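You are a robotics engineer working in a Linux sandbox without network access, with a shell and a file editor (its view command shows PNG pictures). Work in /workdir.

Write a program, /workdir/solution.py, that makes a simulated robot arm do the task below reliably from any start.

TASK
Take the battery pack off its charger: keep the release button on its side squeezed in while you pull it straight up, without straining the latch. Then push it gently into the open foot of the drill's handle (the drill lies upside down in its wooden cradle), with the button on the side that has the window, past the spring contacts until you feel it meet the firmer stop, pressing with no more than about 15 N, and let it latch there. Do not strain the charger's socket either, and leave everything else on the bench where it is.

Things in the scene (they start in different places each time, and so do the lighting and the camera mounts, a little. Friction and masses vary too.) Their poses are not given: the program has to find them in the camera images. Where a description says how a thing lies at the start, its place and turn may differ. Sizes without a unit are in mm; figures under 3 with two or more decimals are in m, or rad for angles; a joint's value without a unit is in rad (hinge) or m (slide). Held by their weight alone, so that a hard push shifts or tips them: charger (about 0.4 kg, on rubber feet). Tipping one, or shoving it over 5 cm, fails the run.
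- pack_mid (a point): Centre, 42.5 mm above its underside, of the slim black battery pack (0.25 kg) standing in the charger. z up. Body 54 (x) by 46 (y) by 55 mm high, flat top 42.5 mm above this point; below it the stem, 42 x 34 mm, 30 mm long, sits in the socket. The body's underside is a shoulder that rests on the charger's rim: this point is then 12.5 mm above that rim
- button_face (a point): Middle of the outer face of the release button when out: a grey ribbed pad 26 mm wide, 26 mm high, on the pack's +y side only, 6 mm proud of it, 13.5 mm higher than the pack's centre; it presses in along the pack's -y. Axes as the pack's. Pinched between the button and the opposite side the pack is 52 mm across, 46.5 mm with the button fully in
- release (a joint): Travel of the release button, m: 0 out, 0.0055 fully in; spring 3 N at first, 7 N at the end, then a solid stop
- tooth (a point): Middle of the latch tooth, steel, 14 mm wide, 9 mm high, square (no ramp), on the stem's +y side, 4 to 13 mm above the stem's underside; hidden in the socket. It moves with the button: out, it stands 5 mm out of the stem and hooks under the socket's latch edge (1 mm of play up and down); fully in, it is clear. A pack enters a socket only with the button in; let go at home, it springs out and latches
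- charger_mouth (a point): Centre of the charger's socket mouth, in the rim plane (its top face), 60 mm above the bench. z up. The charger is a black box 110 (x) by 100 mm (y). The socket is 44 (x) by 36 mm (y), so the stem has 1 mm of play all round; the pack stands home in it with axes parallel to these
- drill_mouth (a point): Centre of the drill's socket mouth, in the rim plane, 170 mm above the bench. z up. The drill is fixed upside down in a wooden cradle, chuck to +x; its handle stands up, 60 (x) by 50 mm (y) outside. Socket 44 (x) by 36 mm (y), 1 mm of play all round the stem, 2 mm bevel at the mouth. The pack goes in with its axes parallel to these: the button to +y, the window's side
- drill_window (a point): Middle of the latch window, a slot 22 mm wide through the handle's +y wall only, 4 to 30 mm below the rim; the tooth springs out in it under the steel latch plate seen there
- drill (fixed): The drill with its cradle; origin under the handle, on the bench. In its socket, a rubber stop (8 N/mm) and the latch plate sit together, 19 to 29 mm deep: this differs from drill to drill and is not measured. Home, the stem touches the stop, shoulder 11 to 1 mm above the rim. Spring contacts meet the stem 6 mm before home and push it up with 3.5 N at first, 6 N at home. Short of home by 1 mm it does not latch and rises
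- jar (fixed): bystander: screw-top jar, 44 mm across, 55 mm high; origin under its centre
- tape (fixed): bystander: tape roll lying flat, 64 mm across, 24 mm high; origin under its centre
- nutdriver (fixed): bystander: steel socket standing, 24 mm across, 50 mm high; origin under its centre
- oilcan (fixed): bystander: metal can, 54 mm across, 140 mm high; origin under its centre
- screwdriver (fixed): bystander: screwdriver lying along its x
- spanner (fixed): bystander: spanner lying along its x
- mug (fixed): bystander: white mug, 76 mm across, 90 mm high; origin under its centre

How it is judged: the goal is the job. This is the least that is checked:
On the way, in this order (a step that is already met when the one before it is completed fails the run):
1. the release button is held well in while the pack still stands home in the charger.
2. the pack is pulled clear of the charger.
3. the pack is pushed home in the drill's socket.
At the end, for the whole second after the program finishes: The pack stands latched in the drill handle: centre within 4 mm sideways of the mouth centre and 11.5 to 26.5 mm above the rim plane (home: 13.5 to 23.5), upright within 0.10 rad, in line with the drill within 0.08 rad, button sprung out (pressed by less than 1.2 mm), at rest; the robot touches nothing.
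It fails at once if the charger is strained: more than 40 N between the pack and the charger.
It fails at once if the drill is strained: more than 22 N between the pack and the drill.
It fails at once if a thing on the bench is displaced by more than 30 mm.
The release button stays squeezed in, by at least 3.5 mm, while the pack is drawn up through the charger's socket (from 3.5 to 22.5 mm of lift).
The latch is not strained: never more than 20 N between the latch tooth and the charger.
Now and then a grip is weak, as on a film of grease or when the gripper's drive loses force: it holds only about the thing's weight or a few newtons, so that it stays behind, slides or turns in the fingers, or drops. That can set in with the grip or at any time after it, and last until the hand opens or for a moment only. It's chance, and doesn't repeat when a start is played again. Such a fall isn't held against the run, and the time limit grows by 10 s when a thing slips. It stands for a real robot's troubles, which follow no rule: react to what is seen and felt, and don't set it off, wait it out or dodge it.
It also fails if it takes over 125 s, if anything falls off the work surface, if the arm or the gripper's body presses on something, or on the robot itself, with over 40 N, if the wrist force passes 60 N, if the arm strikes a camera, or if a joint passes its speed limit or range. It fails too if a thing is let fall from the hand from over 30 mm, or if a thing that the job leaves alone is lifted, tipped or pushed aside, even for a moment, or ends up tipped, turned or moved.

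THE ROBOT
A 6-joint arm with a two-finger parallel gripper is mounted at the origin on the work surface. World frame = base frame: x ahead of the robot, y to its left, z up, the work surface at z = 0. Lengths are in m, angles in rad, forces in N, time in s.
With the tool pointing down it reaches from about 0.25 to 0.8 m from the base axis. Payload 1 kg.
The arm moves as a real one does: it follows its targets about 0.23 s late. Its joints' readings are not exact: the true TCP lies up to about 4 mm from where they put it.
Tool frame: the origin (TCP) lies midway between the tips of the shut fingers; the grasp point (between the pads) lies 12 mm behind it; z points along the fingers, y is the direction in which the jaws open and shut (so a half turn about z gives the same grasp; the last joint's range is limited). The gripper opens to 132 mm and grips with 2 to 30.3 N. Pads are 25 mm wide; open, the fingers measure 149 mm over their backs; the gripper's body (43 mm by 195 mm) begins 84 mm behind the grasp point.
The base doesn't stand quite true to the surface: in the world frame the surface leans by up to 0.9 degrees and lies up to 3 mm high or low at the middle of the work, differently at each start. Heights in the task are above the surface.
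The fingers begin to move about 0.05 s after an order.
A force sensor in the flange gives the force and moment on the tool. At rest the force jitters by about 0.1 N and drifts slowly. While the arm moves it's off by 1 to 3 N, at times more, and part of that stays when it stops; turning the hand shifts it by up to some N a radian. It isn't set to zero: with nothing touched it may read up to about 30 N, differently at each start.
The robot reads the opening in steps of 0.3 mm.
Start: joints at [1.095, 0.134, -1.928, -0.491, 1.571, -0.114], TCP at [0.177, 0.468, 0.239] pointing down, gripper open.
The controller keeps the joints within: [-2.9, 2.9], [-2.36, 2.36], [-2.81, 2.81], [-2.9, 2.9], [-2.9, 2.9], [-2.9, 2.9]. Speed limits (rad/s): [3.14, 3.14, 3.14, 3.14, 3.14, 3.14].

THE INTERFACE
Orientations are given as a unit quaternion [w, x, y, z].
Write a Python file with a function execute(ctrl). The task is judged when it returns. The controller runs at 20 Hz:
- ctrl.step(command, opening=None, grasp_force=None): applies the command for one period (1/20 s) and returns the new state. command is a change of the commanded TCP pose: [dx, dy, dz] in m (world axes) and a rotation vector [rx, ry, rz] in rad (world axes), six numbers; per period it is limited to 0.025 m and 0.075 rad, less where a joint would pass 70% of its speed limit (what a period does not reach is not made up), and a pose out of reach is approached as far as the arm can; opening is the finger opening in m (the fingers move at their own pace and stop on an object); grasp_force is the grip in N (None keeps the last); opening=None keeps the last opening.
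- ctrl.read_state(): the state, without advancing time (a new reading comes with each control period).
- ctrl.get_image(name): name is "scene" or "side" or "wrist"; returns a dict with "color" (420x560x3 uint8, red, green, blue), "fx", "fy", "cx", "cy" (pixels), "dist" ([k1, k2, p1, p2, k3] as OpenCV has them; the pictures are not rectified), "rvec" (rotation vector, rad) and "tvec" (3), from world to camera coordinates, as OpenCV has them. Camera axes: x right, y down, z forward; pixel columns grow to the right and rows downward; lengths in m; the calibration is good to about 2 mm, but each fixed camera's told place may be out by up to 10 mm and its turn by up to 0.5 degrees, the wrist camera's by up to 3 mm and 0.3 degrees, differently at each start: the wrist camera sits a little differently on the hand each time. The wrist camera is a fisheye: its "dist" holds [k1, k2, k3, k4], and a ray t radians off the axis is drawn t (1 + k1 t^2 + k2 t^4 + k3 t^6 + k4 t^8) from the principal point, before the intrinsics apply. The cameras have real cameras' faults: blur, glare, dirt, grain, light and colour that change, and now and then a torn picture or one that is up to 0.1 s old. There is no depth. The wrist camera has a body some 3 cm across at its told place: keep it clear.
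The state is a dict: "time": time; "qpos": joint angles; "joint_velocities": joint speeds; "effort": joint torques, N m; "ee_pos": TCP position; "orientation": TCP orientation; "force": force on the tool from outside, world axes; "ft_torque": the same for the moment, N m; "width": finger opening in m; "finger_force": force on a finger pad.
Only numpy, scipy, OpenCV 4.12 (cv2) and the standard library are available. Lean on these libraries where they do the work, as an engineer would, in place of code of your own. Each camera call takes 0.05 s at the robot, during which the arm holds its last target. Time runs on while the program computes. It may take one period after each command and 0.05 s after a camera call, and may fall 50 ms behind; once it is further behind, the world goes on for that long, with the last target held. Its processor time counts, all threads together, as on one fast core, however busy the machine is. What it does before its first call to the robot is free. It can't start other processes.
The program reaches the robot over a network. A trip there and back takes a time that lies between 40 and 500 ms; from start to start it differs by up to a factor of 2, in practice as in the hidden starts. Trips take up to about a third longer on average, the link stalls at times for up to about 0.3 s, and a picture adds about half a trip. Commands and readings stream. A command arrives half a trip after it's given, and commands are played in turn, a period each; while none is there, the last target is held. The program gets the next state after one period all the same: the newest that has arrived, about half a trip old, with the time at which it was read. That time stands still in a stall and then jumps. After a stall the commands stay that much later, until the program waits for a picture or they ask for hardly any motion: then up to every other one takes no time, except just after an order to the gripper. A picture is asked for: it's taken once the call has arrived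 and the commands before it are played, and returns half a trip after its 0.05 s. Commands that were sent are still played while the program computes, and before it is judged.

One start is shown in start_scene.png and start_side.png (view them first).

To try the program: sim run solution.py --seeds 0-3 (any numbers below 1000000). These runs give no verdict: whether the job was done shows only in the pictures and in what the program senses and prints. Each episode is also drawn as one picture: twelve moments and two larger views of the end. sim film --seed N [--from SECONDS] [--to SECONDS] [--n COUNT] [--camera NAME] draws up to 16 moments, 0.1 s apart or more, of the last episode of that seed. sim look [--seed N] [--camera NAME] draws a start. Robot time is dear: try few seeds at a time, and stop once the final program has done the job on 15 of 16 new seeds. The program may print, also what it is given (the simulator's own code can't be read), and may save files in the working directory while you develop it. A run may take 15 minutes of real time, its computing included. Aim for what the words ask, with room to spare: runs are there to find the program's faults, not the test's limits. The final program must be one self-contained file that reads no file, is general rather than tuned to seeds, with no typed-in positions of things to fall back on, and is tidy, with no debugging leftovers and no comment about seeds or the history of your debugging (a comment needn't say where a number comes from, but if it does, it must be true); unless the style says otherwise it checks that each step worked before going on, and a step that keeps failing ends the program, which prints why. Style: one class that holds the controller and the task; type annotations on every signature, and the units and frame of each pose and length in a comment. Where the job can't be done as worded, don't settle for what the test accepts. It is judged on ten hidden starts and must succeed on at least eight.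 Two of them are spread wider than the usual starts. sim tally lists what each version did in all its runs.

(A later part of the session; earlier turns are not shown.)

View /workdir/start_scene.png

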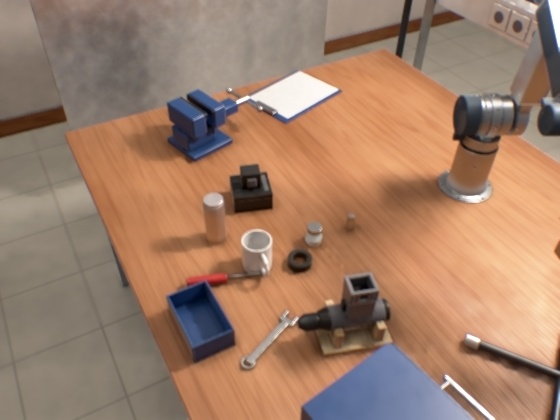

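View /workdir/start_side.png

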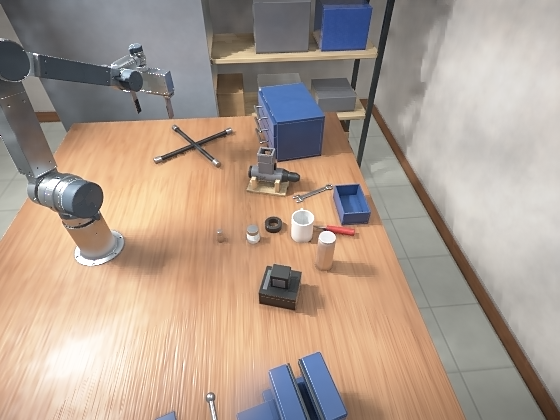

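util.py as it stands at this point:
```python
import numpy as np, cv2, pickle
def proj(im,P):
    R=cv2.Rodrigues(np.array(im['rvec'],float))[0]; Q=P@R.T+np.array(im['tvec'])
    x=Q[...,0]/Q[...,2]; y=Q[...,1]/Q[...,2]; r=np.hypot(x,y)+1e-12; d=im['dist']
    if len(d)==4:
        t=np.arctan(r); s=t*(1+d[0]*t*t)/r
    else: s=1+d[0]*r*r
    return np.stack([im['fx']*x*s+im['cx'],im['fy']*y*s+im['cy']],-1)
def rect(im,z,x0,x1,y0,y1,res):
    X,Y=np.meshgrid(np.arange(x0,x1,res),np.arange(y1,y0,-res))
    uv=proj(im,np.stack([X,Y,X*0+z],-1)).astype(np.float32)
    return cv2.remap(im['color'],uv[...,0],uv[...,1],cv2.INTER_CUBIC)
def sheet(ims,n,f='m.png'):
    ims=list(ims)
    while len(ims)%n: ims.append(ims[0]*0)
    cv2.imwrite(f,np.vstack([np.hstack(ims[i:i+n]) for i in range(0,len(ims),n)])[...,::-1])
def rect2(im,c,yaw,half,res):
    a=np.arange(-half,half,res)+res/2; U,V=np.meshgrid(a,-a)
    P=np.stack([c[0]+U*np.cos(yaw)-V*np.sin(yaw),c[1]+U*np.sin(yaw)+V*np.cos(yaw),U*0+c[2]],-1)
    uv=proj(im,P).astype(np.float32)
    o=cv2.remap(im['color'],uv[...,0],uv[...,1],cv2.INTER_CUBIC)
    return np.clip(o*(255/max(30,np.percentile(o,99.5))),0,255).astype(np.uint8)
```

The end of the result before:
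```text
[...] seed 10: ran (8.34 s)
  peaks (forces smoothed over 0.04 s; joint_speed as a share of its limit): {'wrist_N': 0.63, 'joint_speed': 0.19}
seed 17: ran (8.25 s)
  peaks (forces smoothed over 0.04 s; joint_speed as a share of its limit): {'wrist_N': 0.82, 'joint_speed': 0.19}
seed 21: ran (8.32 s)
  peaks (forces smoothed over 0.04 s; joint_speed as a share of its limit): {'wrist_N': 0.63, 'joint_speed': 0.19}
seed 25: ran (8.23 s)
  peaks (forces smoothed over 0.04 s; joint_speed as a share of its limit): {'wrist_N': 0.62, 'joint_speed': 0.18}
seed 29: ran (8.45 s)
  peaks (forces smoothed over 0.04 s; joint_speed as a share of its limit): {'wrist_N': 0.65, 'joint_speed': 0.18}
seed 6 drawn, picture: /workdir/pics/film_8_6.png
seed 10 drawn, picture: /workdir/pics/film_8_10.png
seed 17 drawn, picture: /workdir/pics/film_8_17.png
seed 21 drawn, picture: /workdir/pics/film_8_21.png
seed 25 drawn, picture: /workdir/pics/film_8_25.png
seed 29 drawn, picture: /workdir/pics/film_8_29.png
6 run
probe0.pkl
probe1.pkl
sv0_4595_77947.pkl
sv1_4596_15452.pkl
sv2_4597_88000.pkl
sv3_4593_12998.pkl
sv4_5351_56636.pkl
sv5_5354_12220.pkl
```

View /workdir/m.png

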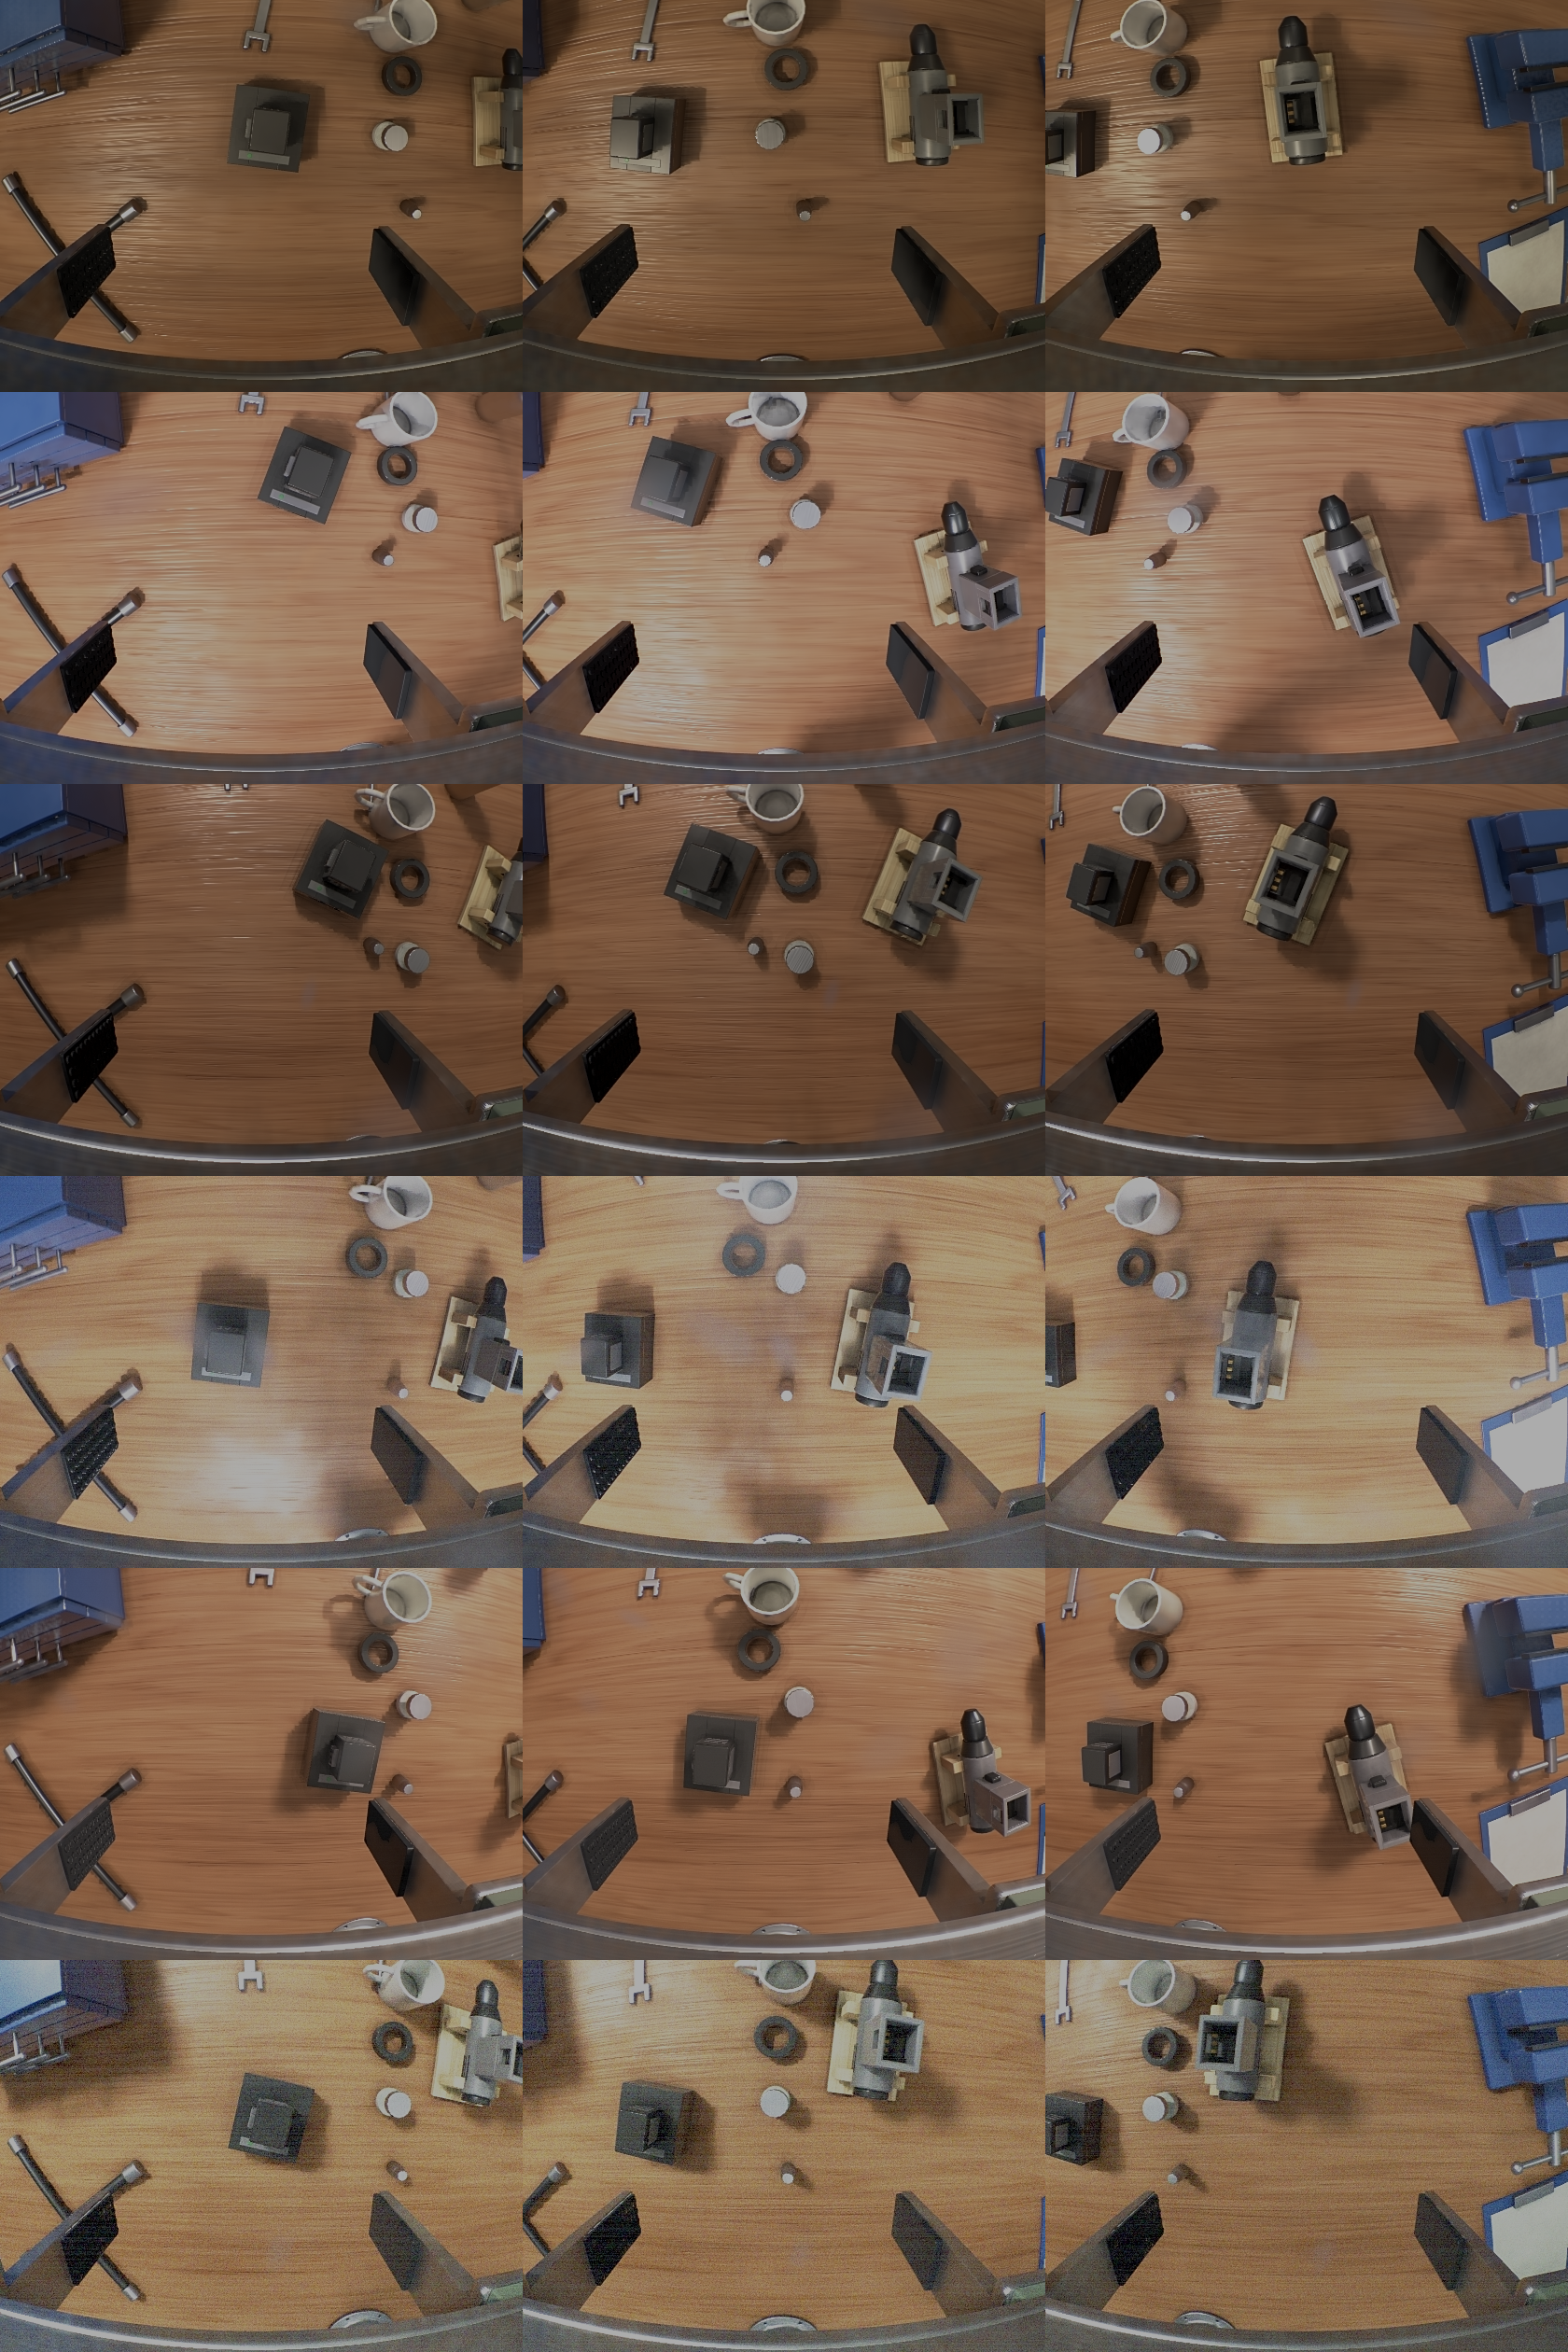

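```bash
cd /workdir; cat > vis.py <<'E'
from __future__ import annotations

from typing import Any

import cv2
import numpy as np
from scipy.optimize import least_squares
from scipy.spatial.transform import Rotation

Array = np.ndarray
View = dict[str, Any]

MM = 1e-3
CHARGER_RIM = 0.060
DRILL_RIM = 0.170
BENCH_X = (0.24, 0.74)
BENCH_Y = (-0.44, 0.44)


def make_pose(position: Any, yaw: float = 0.0) -> Array:
    pose = np.eye(4)
    pose[:3, :3] = Rotation.from_euler("z", yaw).as_matrix()
    pose[:3, 3] = position
    return pose


def nudged(pose: Array, change: Array) -> Array:
    step = make_pose(change[:3])
    step[:3, :3] = cv2.Rodrigues(np.asarray(change[3:6], float))[0]
    return pose @ step


def apply(pose: Array, points: Any) -> Array:
    return np.asarray(points) @ pose[:3, :3].T + pose[:3, 3]


def yaw_of(pose: Array) -> float:
    return float(np.arctan2(pose[1, 0], pose[0, 0]))


def edge(start: Any, end: Any, normal: Any, contrast: int, group: int) -> Array:
    start, end = np.array(start, float), np.array(end, float)
    count = max(1, round(np.linalg.norm(end - start) / 18))
    cuts = np.linspace(start, end, count + 1) * MM
    return np.array([[*a, *b, *normal, contrast, group] for a, b in zip(cuts, cuts[1:])])


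def rectangle(size: Any, centre: Any, contrast: int, group: int, trim: float = 2.0) -> Array:
    sides = []
    for axis in (0, 1):
        along = np.eye(3)[1 - axis] * (size[1 - axis] / 2 - trim)
        for normal in (np.eye(3)[axis], -np.eye(3)[axis]):
            middle = np.array(centre) + normal * size[axis] / 2
            sides.append(edge(middle - along, middle + along, normal, contrast, group))
    return np.vstack(sides)

PACK_BODY = (np.array([-26, -22, 0]) * MM, np.array([26, 22, 53]) * MM)
CHARGER = np.vstack([rectangle((110, 100), (0, 0, 0), 0, 0),
                     rectangle((12, 70), (-41, 0, 0), -1, 1),
                     rectangle((52, 44), (0, 0, 54.5), 0, 2, 4)])
DRILL = np.vstack([rectangle((60, 50), (0, 0, 0), 0, 0), rectangle((44, 36), (0, 0, -2), 1, 1)])


def make_view(image: dict, tool: Array, width: float) -> View:
    camera = make_pose(image["tvec"])
    camera[:3, :3] = cv2.Rodrigues(np.asarray(image["rvec"], float))[0]
    colour = cv2.GaussianBlur(image["color"].astype(np.float32), (0, 0), 0.7)
    colour /= max(float(np.percentile(colour[::8, ::8], 90)), 1.0)
    view = {"colour": colour, "camera": camera, "tool": tool, "eye": np.linalg.inv(camera)[:3, 3],
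            "matrix": np.array([[image["fx"], 0, image["cx"]], [0, image["fy"], image["cy"]], [0, 0, 1]]),
            "dist": np.asarray(image["dist"], float)}
    clear = np.zeros(colour.shape[:2], np.uint8)
    clear[3:HAND_ROW, 3:-3] = 1
    for side in (-1, 1):
        corners = [(x, side * (width / 2 + y), z) for x in (-0.017, 0.017) for y in (-0.003, 0.014) for z in (-0.09, -0.05, 0.003)]
        cv2.fillConvexPoly(clear, cv2.convexHull(project(view, apply(tool, corners)).astype(np.int32)), 0)
    view["clear"] = clear
    return view
HAND_ROW = 380

def project(view: View, points: Array) -> Array:
    local = apply(view["camera"], points).reshape(-1, 1, 3)
    rays = local[..., :2] / np.maximum(local[..., 2:], 1e-3)
    return cv2.fisheye.distortPoints(rays, view["matrix"], view["dist"]).reshape(*np.shape(points)[:-1], 2)


def sample(picture: Array, pixels: Array) -> Array:
    return cv2.remap(picture, pixels.astype(np.float32), None, cv2.INTER_LINEAR)


def behind_box(points: Array, eye: Array, box: tuple[Array, Array]) -> Array:
    ray = eye - points + 1e-9
    near, far = (box[0] - points) / ray, (box[1] - points) / ray
    enter, leave = np.minimum(near, far).max(-1), np.maximum(near, far).min(-1)
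    return (enter < leave) & (leave > 0)


def find_rectangles(views: list[View], height: float, model: Array, count: int) -> list[Array]:
    cell = 2.5 * MM
    xs, ys = np.arange(*BENCH_X, cell), np.arange(*BENCH_Y, cell)
    grid = np.stack(np.broadcast_arrays(xs[None], ys[:, None], height), -1)
    field, seen = np.zeros(grid.shape[:2], complex), np.zeros(grid.shape[:2])
    for view in views:
        pixels = project(view, grid)
        flat = cv2.GaussianBlur(np.log(sample(view["colour"], pixels) + 0.1), (0, 0), 0.6)
        clear = cv2.erode(sample(view["clear"], pixels), np.ones((5, 5)))
        slope = (cv2.Sobel(flat, -1, 1, 0) + 1j * cv2.Sobel(flat, -1, 0, 1)) / 8
        doubled = (slope ** 2).mean(-1)
        field += clear * doubled / (np.abs(doubled) + 0.05 ** 2)
        seen += clear
    field /= np.maximum(seen, 1.5)
    parts = [cv2.GaussianBlur(part.astype(np.float32), (0, 0), 0.7) for part in (field.real, field.imag)]
    model = model[(np.abs(model[:, 2]) < 3 * MM) & (model[:, 9] >= 0)]
    points = np.linspace(model[:, 0:3], model[:, 3:6], 9, axis=1)
    half = int(np.linalg.norm(points, axis=-1).max() / cell) + 2
    yaws = np.radians(np.arange(-90, 90, 5))
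    scores = []
    for yaw in yaws:
        cells = np.rint(apply(make_pose((0, 0, 0), yaw), points) / cell).astype(int) + half
        kernel = np.zeros((2 * half + 1, 2 * half + 1), complex)
        np.add.at(kernel, (cells[..., 1], cells[..., 0]), np.exp(2j * (np.arctan2(model[:, 7], model[:, 6]) + yaw))[:, None])
        kernel /= points[..., 0].size
        scores.append(sum(cv2.filter2D(part, -1, k.astype(np.float32), borderType=cv2.BORDER_CONSTANT)
                          for part, k in zip(parts, (kernel.real, kernel.imag))))
    best, turn = np.max(scores, 0), np.argmax(scores, 0)
    poses = []
    for _ in range(count):
        col, row = cv2.minMaxLoc(best)[3]
        poses.append(make_pose(grid[row, col], yaws[turn[row, col]]))
        SC.append(float(best[row,col]))
        cv2.circle(best, (col, row), 10, -1, -1)
    return poses
SC=[]

def match_edges(view: View, model: Array, pose: Array, reach: float, solid: tuple[Array, Array] | None) -> tuple[Array, Array, Array, Array]:
    points = np.linspace(model[:, 0:3], model[:, 3:6], 16, axis=1)
    pixels = project(view, apply(pose, points))
    visible = sample(view["clear"], pixels).all(1)
    if solid is not None:
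        visible &= ~behind_box(points, apply(np.linalg.inv(pose), view["eye"]), solid).any(1)
    along = pixels[:, -1] - pixels[:, 0]
    normal = along[:, ::-1] * (1, -1) / np.linalg.norm(along, axis=1, keepdims=True)
    outward = project(view, apply(pose, points[:, 0] + MM * model[:, 6:9])) - pixels[:, 0]
    normal *= np.sign((normal * outward).sum(1))[:, None]
    offsets = np.arange(-reach - 1, reach + 1.01, 0.5)
    probes = pixels[:, :, None] + offsets[:, None] * normal[:, None, None]
    profile = sample(view["colour"], probes.reshape(len(model), -1, 2)).reshape(*probes.shape[:3], 3).mean(1)
    profile = np.log(profile + 0.3)
    slope = profile[:, 2:] - profile[:, :-2]
    contrast = model[:, 9:10]
    strength = np.where(contrast == 0, np.sqrt((slope ** 2).mean(-1)), np.maximum(contrast * slope.mean(-1), 0))
    offsets = offsets[1:-1]
    peak = (strength[:, 1:-1] >= strength[:, :-2]) & (strength[:, 1:-1] > strength[:, 2:])
    merit = peak * np.sqrt(strength[:, 1:-1]) * np.exp(-0.5 * (offsets[1:-1] / (0.6 * reach)) ** 2)
    index, rows = merit.argmax(1) + 1, np.arange(len(model))
    left, top, right = (strength[rows, index + k] for k in (-1, 0, 1))
    shift = offsets[index] + 0.25 * np.clip((right - left) / (2 * top - left - right + 1e-9), -1, 1)
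    weight = (merit.max(1) > 0) * top ** 2 / (top ** 2 + 0.025 ** 2)
    middle = project(view, apply(pose, points.mean(1)))
    found = middle + normal * shift[:, None]
    return model[visible], found[visible], normal[visible], weight[visible]


def fit_model(views, model, start, spread, reaches, solid=None):
    groups = int(model[:, 10].max()) + 1
    scale = np.r_[spread, np.full(groups, 0.3 * MM)]
    state = np.zeros(len(scale))

    def misses(x, matches):
        pose, grow = nudged(start, x[:6] * scale[:6]), x[6:] * scale[6:]
        out = []
        for view, (edges, found, normal, _) in zip(views, matches):
            if len(edges):
                middle = (edges[:, 0:3] + edges[:, 3:6]) / 2 + edges[:, 6:9] * grow[edges[:, 10].astype(int), None]
                out.append(((project(view, apply(pose, middle)) - found) * normal).sum(1))
        return np.concatenate(out)

    for reach in reaches:
        pose = nudged(start, state[:6] * scale[:6])
        matches = [match_edges(view, model, pose, reach, solid) for view in views]
        weight = np.concatenate([m[3] for m in matches])
        if len(weight) < 6:
            return start, 0.0
        soft = max(0.6, reach / 5)
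        def cost(x):
            miss = misses(x, matches) / soft
            return np.r_[np.sqrt(weight) * miss * np.sqrt(np.log1p(miss ** 2 + 1e-12) / (miss ** 2 + 1e-12)), x]
        state = least_squares(cost, state, method="lm", max_nfev=8 * len(state), xtol=1e-3, ftol=1e-3).x
    support = float(np.mean(weight * np.exp(-0.5 * (misses(state, matches) / 0.8) ** 2)))
    G[:]=state[6:]*scale[6:]*1e3
    return nudged(start, state[:6] * scale[:6]), support
G=[]
E
cat >> util.py <<'E'
from scipy.spatial.transform import Rotation as Ro
def toolpose(s):
    T=np.eye(4); T[:3,:3]=Ro.from_quat(np.roll(s['orientation'],-1)).as_matrix(); T[:3,3]=s['ee_pos']; return T
def fmt(T): return np.round(T[:3,3]*1e3,1),np.round(Ro.from_matrix(T[:3,:3]).as_euler('ZYX',degrees=True),2)
def overlay(im,model,T,size=400,half=None):
    P=np.linspace(model[:,0:3],model[:,3:6],5,axis=1)@T[:3,:3].T+T[:3,3]; uv=proj(im,P)
    lo,hi=uv.reshape(-1,2).min(0),uv.reshape(-1,2).max(0); c=(lo+hi)/2; h=half or (hi-lo).max()*.62; k=size/2/h
    M=np.array([[k,0,size/2-k*c[0]],[0,k,size/2-k*c[1]]])
    o=cv2.warpAffine(im['color'],M,(size,size),flags=cv2.INTER_CUBIC)
    o=(255*np.clip(o/max(30,np.percentile(o,99.5)),0,1)**.7).astype(np.uint8)
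    for p in (uv.reshape(-1,2)-c)*k+size/2: cv2.circle(o,(int(p[0]*16),int(p[1]*16)),14,(255,0,0),-1,cv2.LINE_AA,4)
    return o
E
cat > t1.py <<'E'
from util import *
import vis,glob,time
from vis import *
ims=[]
for f in sorted(glob.glob('data/sv*')):
    o=pickle.load(open(f,'rb')); V=[make_view(x[1],toolpose(x[2]),x[2]['width']) for x in o]
    for model,h,solid in((CHARGER,.06,PACK_BODY),(DRILL,.17,None)):
        t=time.process_time(); SC.clear(); c=find_rectangles(V,h,model,3); t1=time.process_time()
        r=[fit_model(V,model,p,[.005,.005,.005,.001,.001,.1],[5,3,2],solid) for p in c]
        print(f,np.round(SC,2),[round(x[1],2) for x in r],*fmt(r[0][0]),round(t1-t,2),round(time.process_time()-t1,2))
        ims.append(overlay(o[1][1],model,r[0][0]))
sheet(ims,4)
o,l=pickle.load(open('data/probe1.pkl','rb'));V=[make_view(x[1],toolpose(x[2]),x[2]['width']) for x in o]
P=make_pose([.435,.261,.06],np.radians(-25.4));D=make_pose([.4915,-.082,.17],np.radians(14.5))
sp=[.005,.005,.005,.01,.01,.1]
P,s=fit_model(V[1:6],CHARGER,P,sp,[10,5,3,2],PACK_BODY);print(*fmt(P),s,G)
D,s=fit_model(V[7:],DRILL,D,sp,[10,5,3,2]);print(*fmt(D),s,G)
sheet([overlay(o[i][1],CHARGER,P,450) for i in range(1,7)]+[overlay(o[i][1],DRILL,D,450) for i in range(7,12)]+[cv2.resize(rect2(o[4][1],P[:3,3],yaw_of(P),.06,.0002),(450,450))],4,'m2.png')
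E
python3 t1.py
```

View /workdir/m.png

View /workdir/m2.png

```text
data/sv0_4595_77947.pkl [0.54 0.31 0.3 ] [0.76, 0.39, 0.35] [520.1 202.   64.6] [-7.48 -0.01 -0.01] 0.29 0.08
data/sv0_4595_77947.pkl [0.65 0.23 0.23] [0.62, 0.33, 0.27] [ 546.3 -220.2  173.7] [ 6.46 -0.   -0.  ] 0.22 0.05
data/sv1_4596_15452.pkl [0.64 0.34 0.29] [0.6, 0.34, 0.37] [583.5 151.6  62.1] [-19.54   0.    -0.  ] 0.26 0.07
data/sv1_4596_15452.pkl [0.69 0.26 0.21] [0.7, 0.36, 0.23] [ 430.2 -302.6  170.7] [20.9  0.  -0. ] 0.21 0.05
data/sv2_4597_88000.pkl [0.63 0.36 0.33] [0.6, 0.36, 0.37] [583.5  96.9  61.4] [-2.3e+01  1.0e-02 -1.0e-02] 0.27 0.07
data/sv2_4597_88000.pkl [0.65 0.26 0.23] [0.71, 0.29, 0.28] [ 561.5 -206.5  176.5] [-21.66   0.    -0.  ] 0.22 0.06
data/sv3_4593_12998.pkl [0.51 0.25 0.24] [0.72, 0.3, 0.32] [461.  256.7  65.5] [-7.05  0.    0.  ] 0.27 0.07
data/sv3_4593_12998.pkl [0.58 0.22 0.21] [0.64, 0.26, 0.26] [ 453.1 -149.1  177.4] [-8.88  0.   -0.  ] 0.22 0.06
data/sv4_5351_56636.pkl [0.56 0.31 0.25] [0.65, 0.38, 0.33] [437.7  86.7  62.7] [-7.28 -0.    0.01] 0.26 0.06
data/sv4_5351_56636.pkl [0.57 0.24 0.23] [0.76, 0.3, 0.22] [ 383.6 -331.5  176.9] [17.15 -0.   -0.  ] 0.21 0.06
data/sv5_5354_12220.pkl [0.6  0.28 0.27] [0.59, 0.39, 0.38] [474.5 197.6  58.4] [-12.83  -0.    -0.  ] 0.26 0.06
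data/sv5_5354_12220.pkl [0.59 0.22 0.21] [0.6, 0.35, 0.33] [ 579.7 -134.1  176.1] [-6.2 -0.  -0. ] 0.2 0.04
[433.8 264.7  68.5] [-27.26   0.41   0.98] 0.6529250378435622 [np.float64(0.043516530007195124), np.float64(-0.31967486215401786), np.float64(-0.06922321706950232)]
[488.6 -79.8 175.4] [13.75 -0.2   0.12] 0.4804294918443283 [np.float64(0.0745881815708983), np.float64(-0.08907119705655205)]
```

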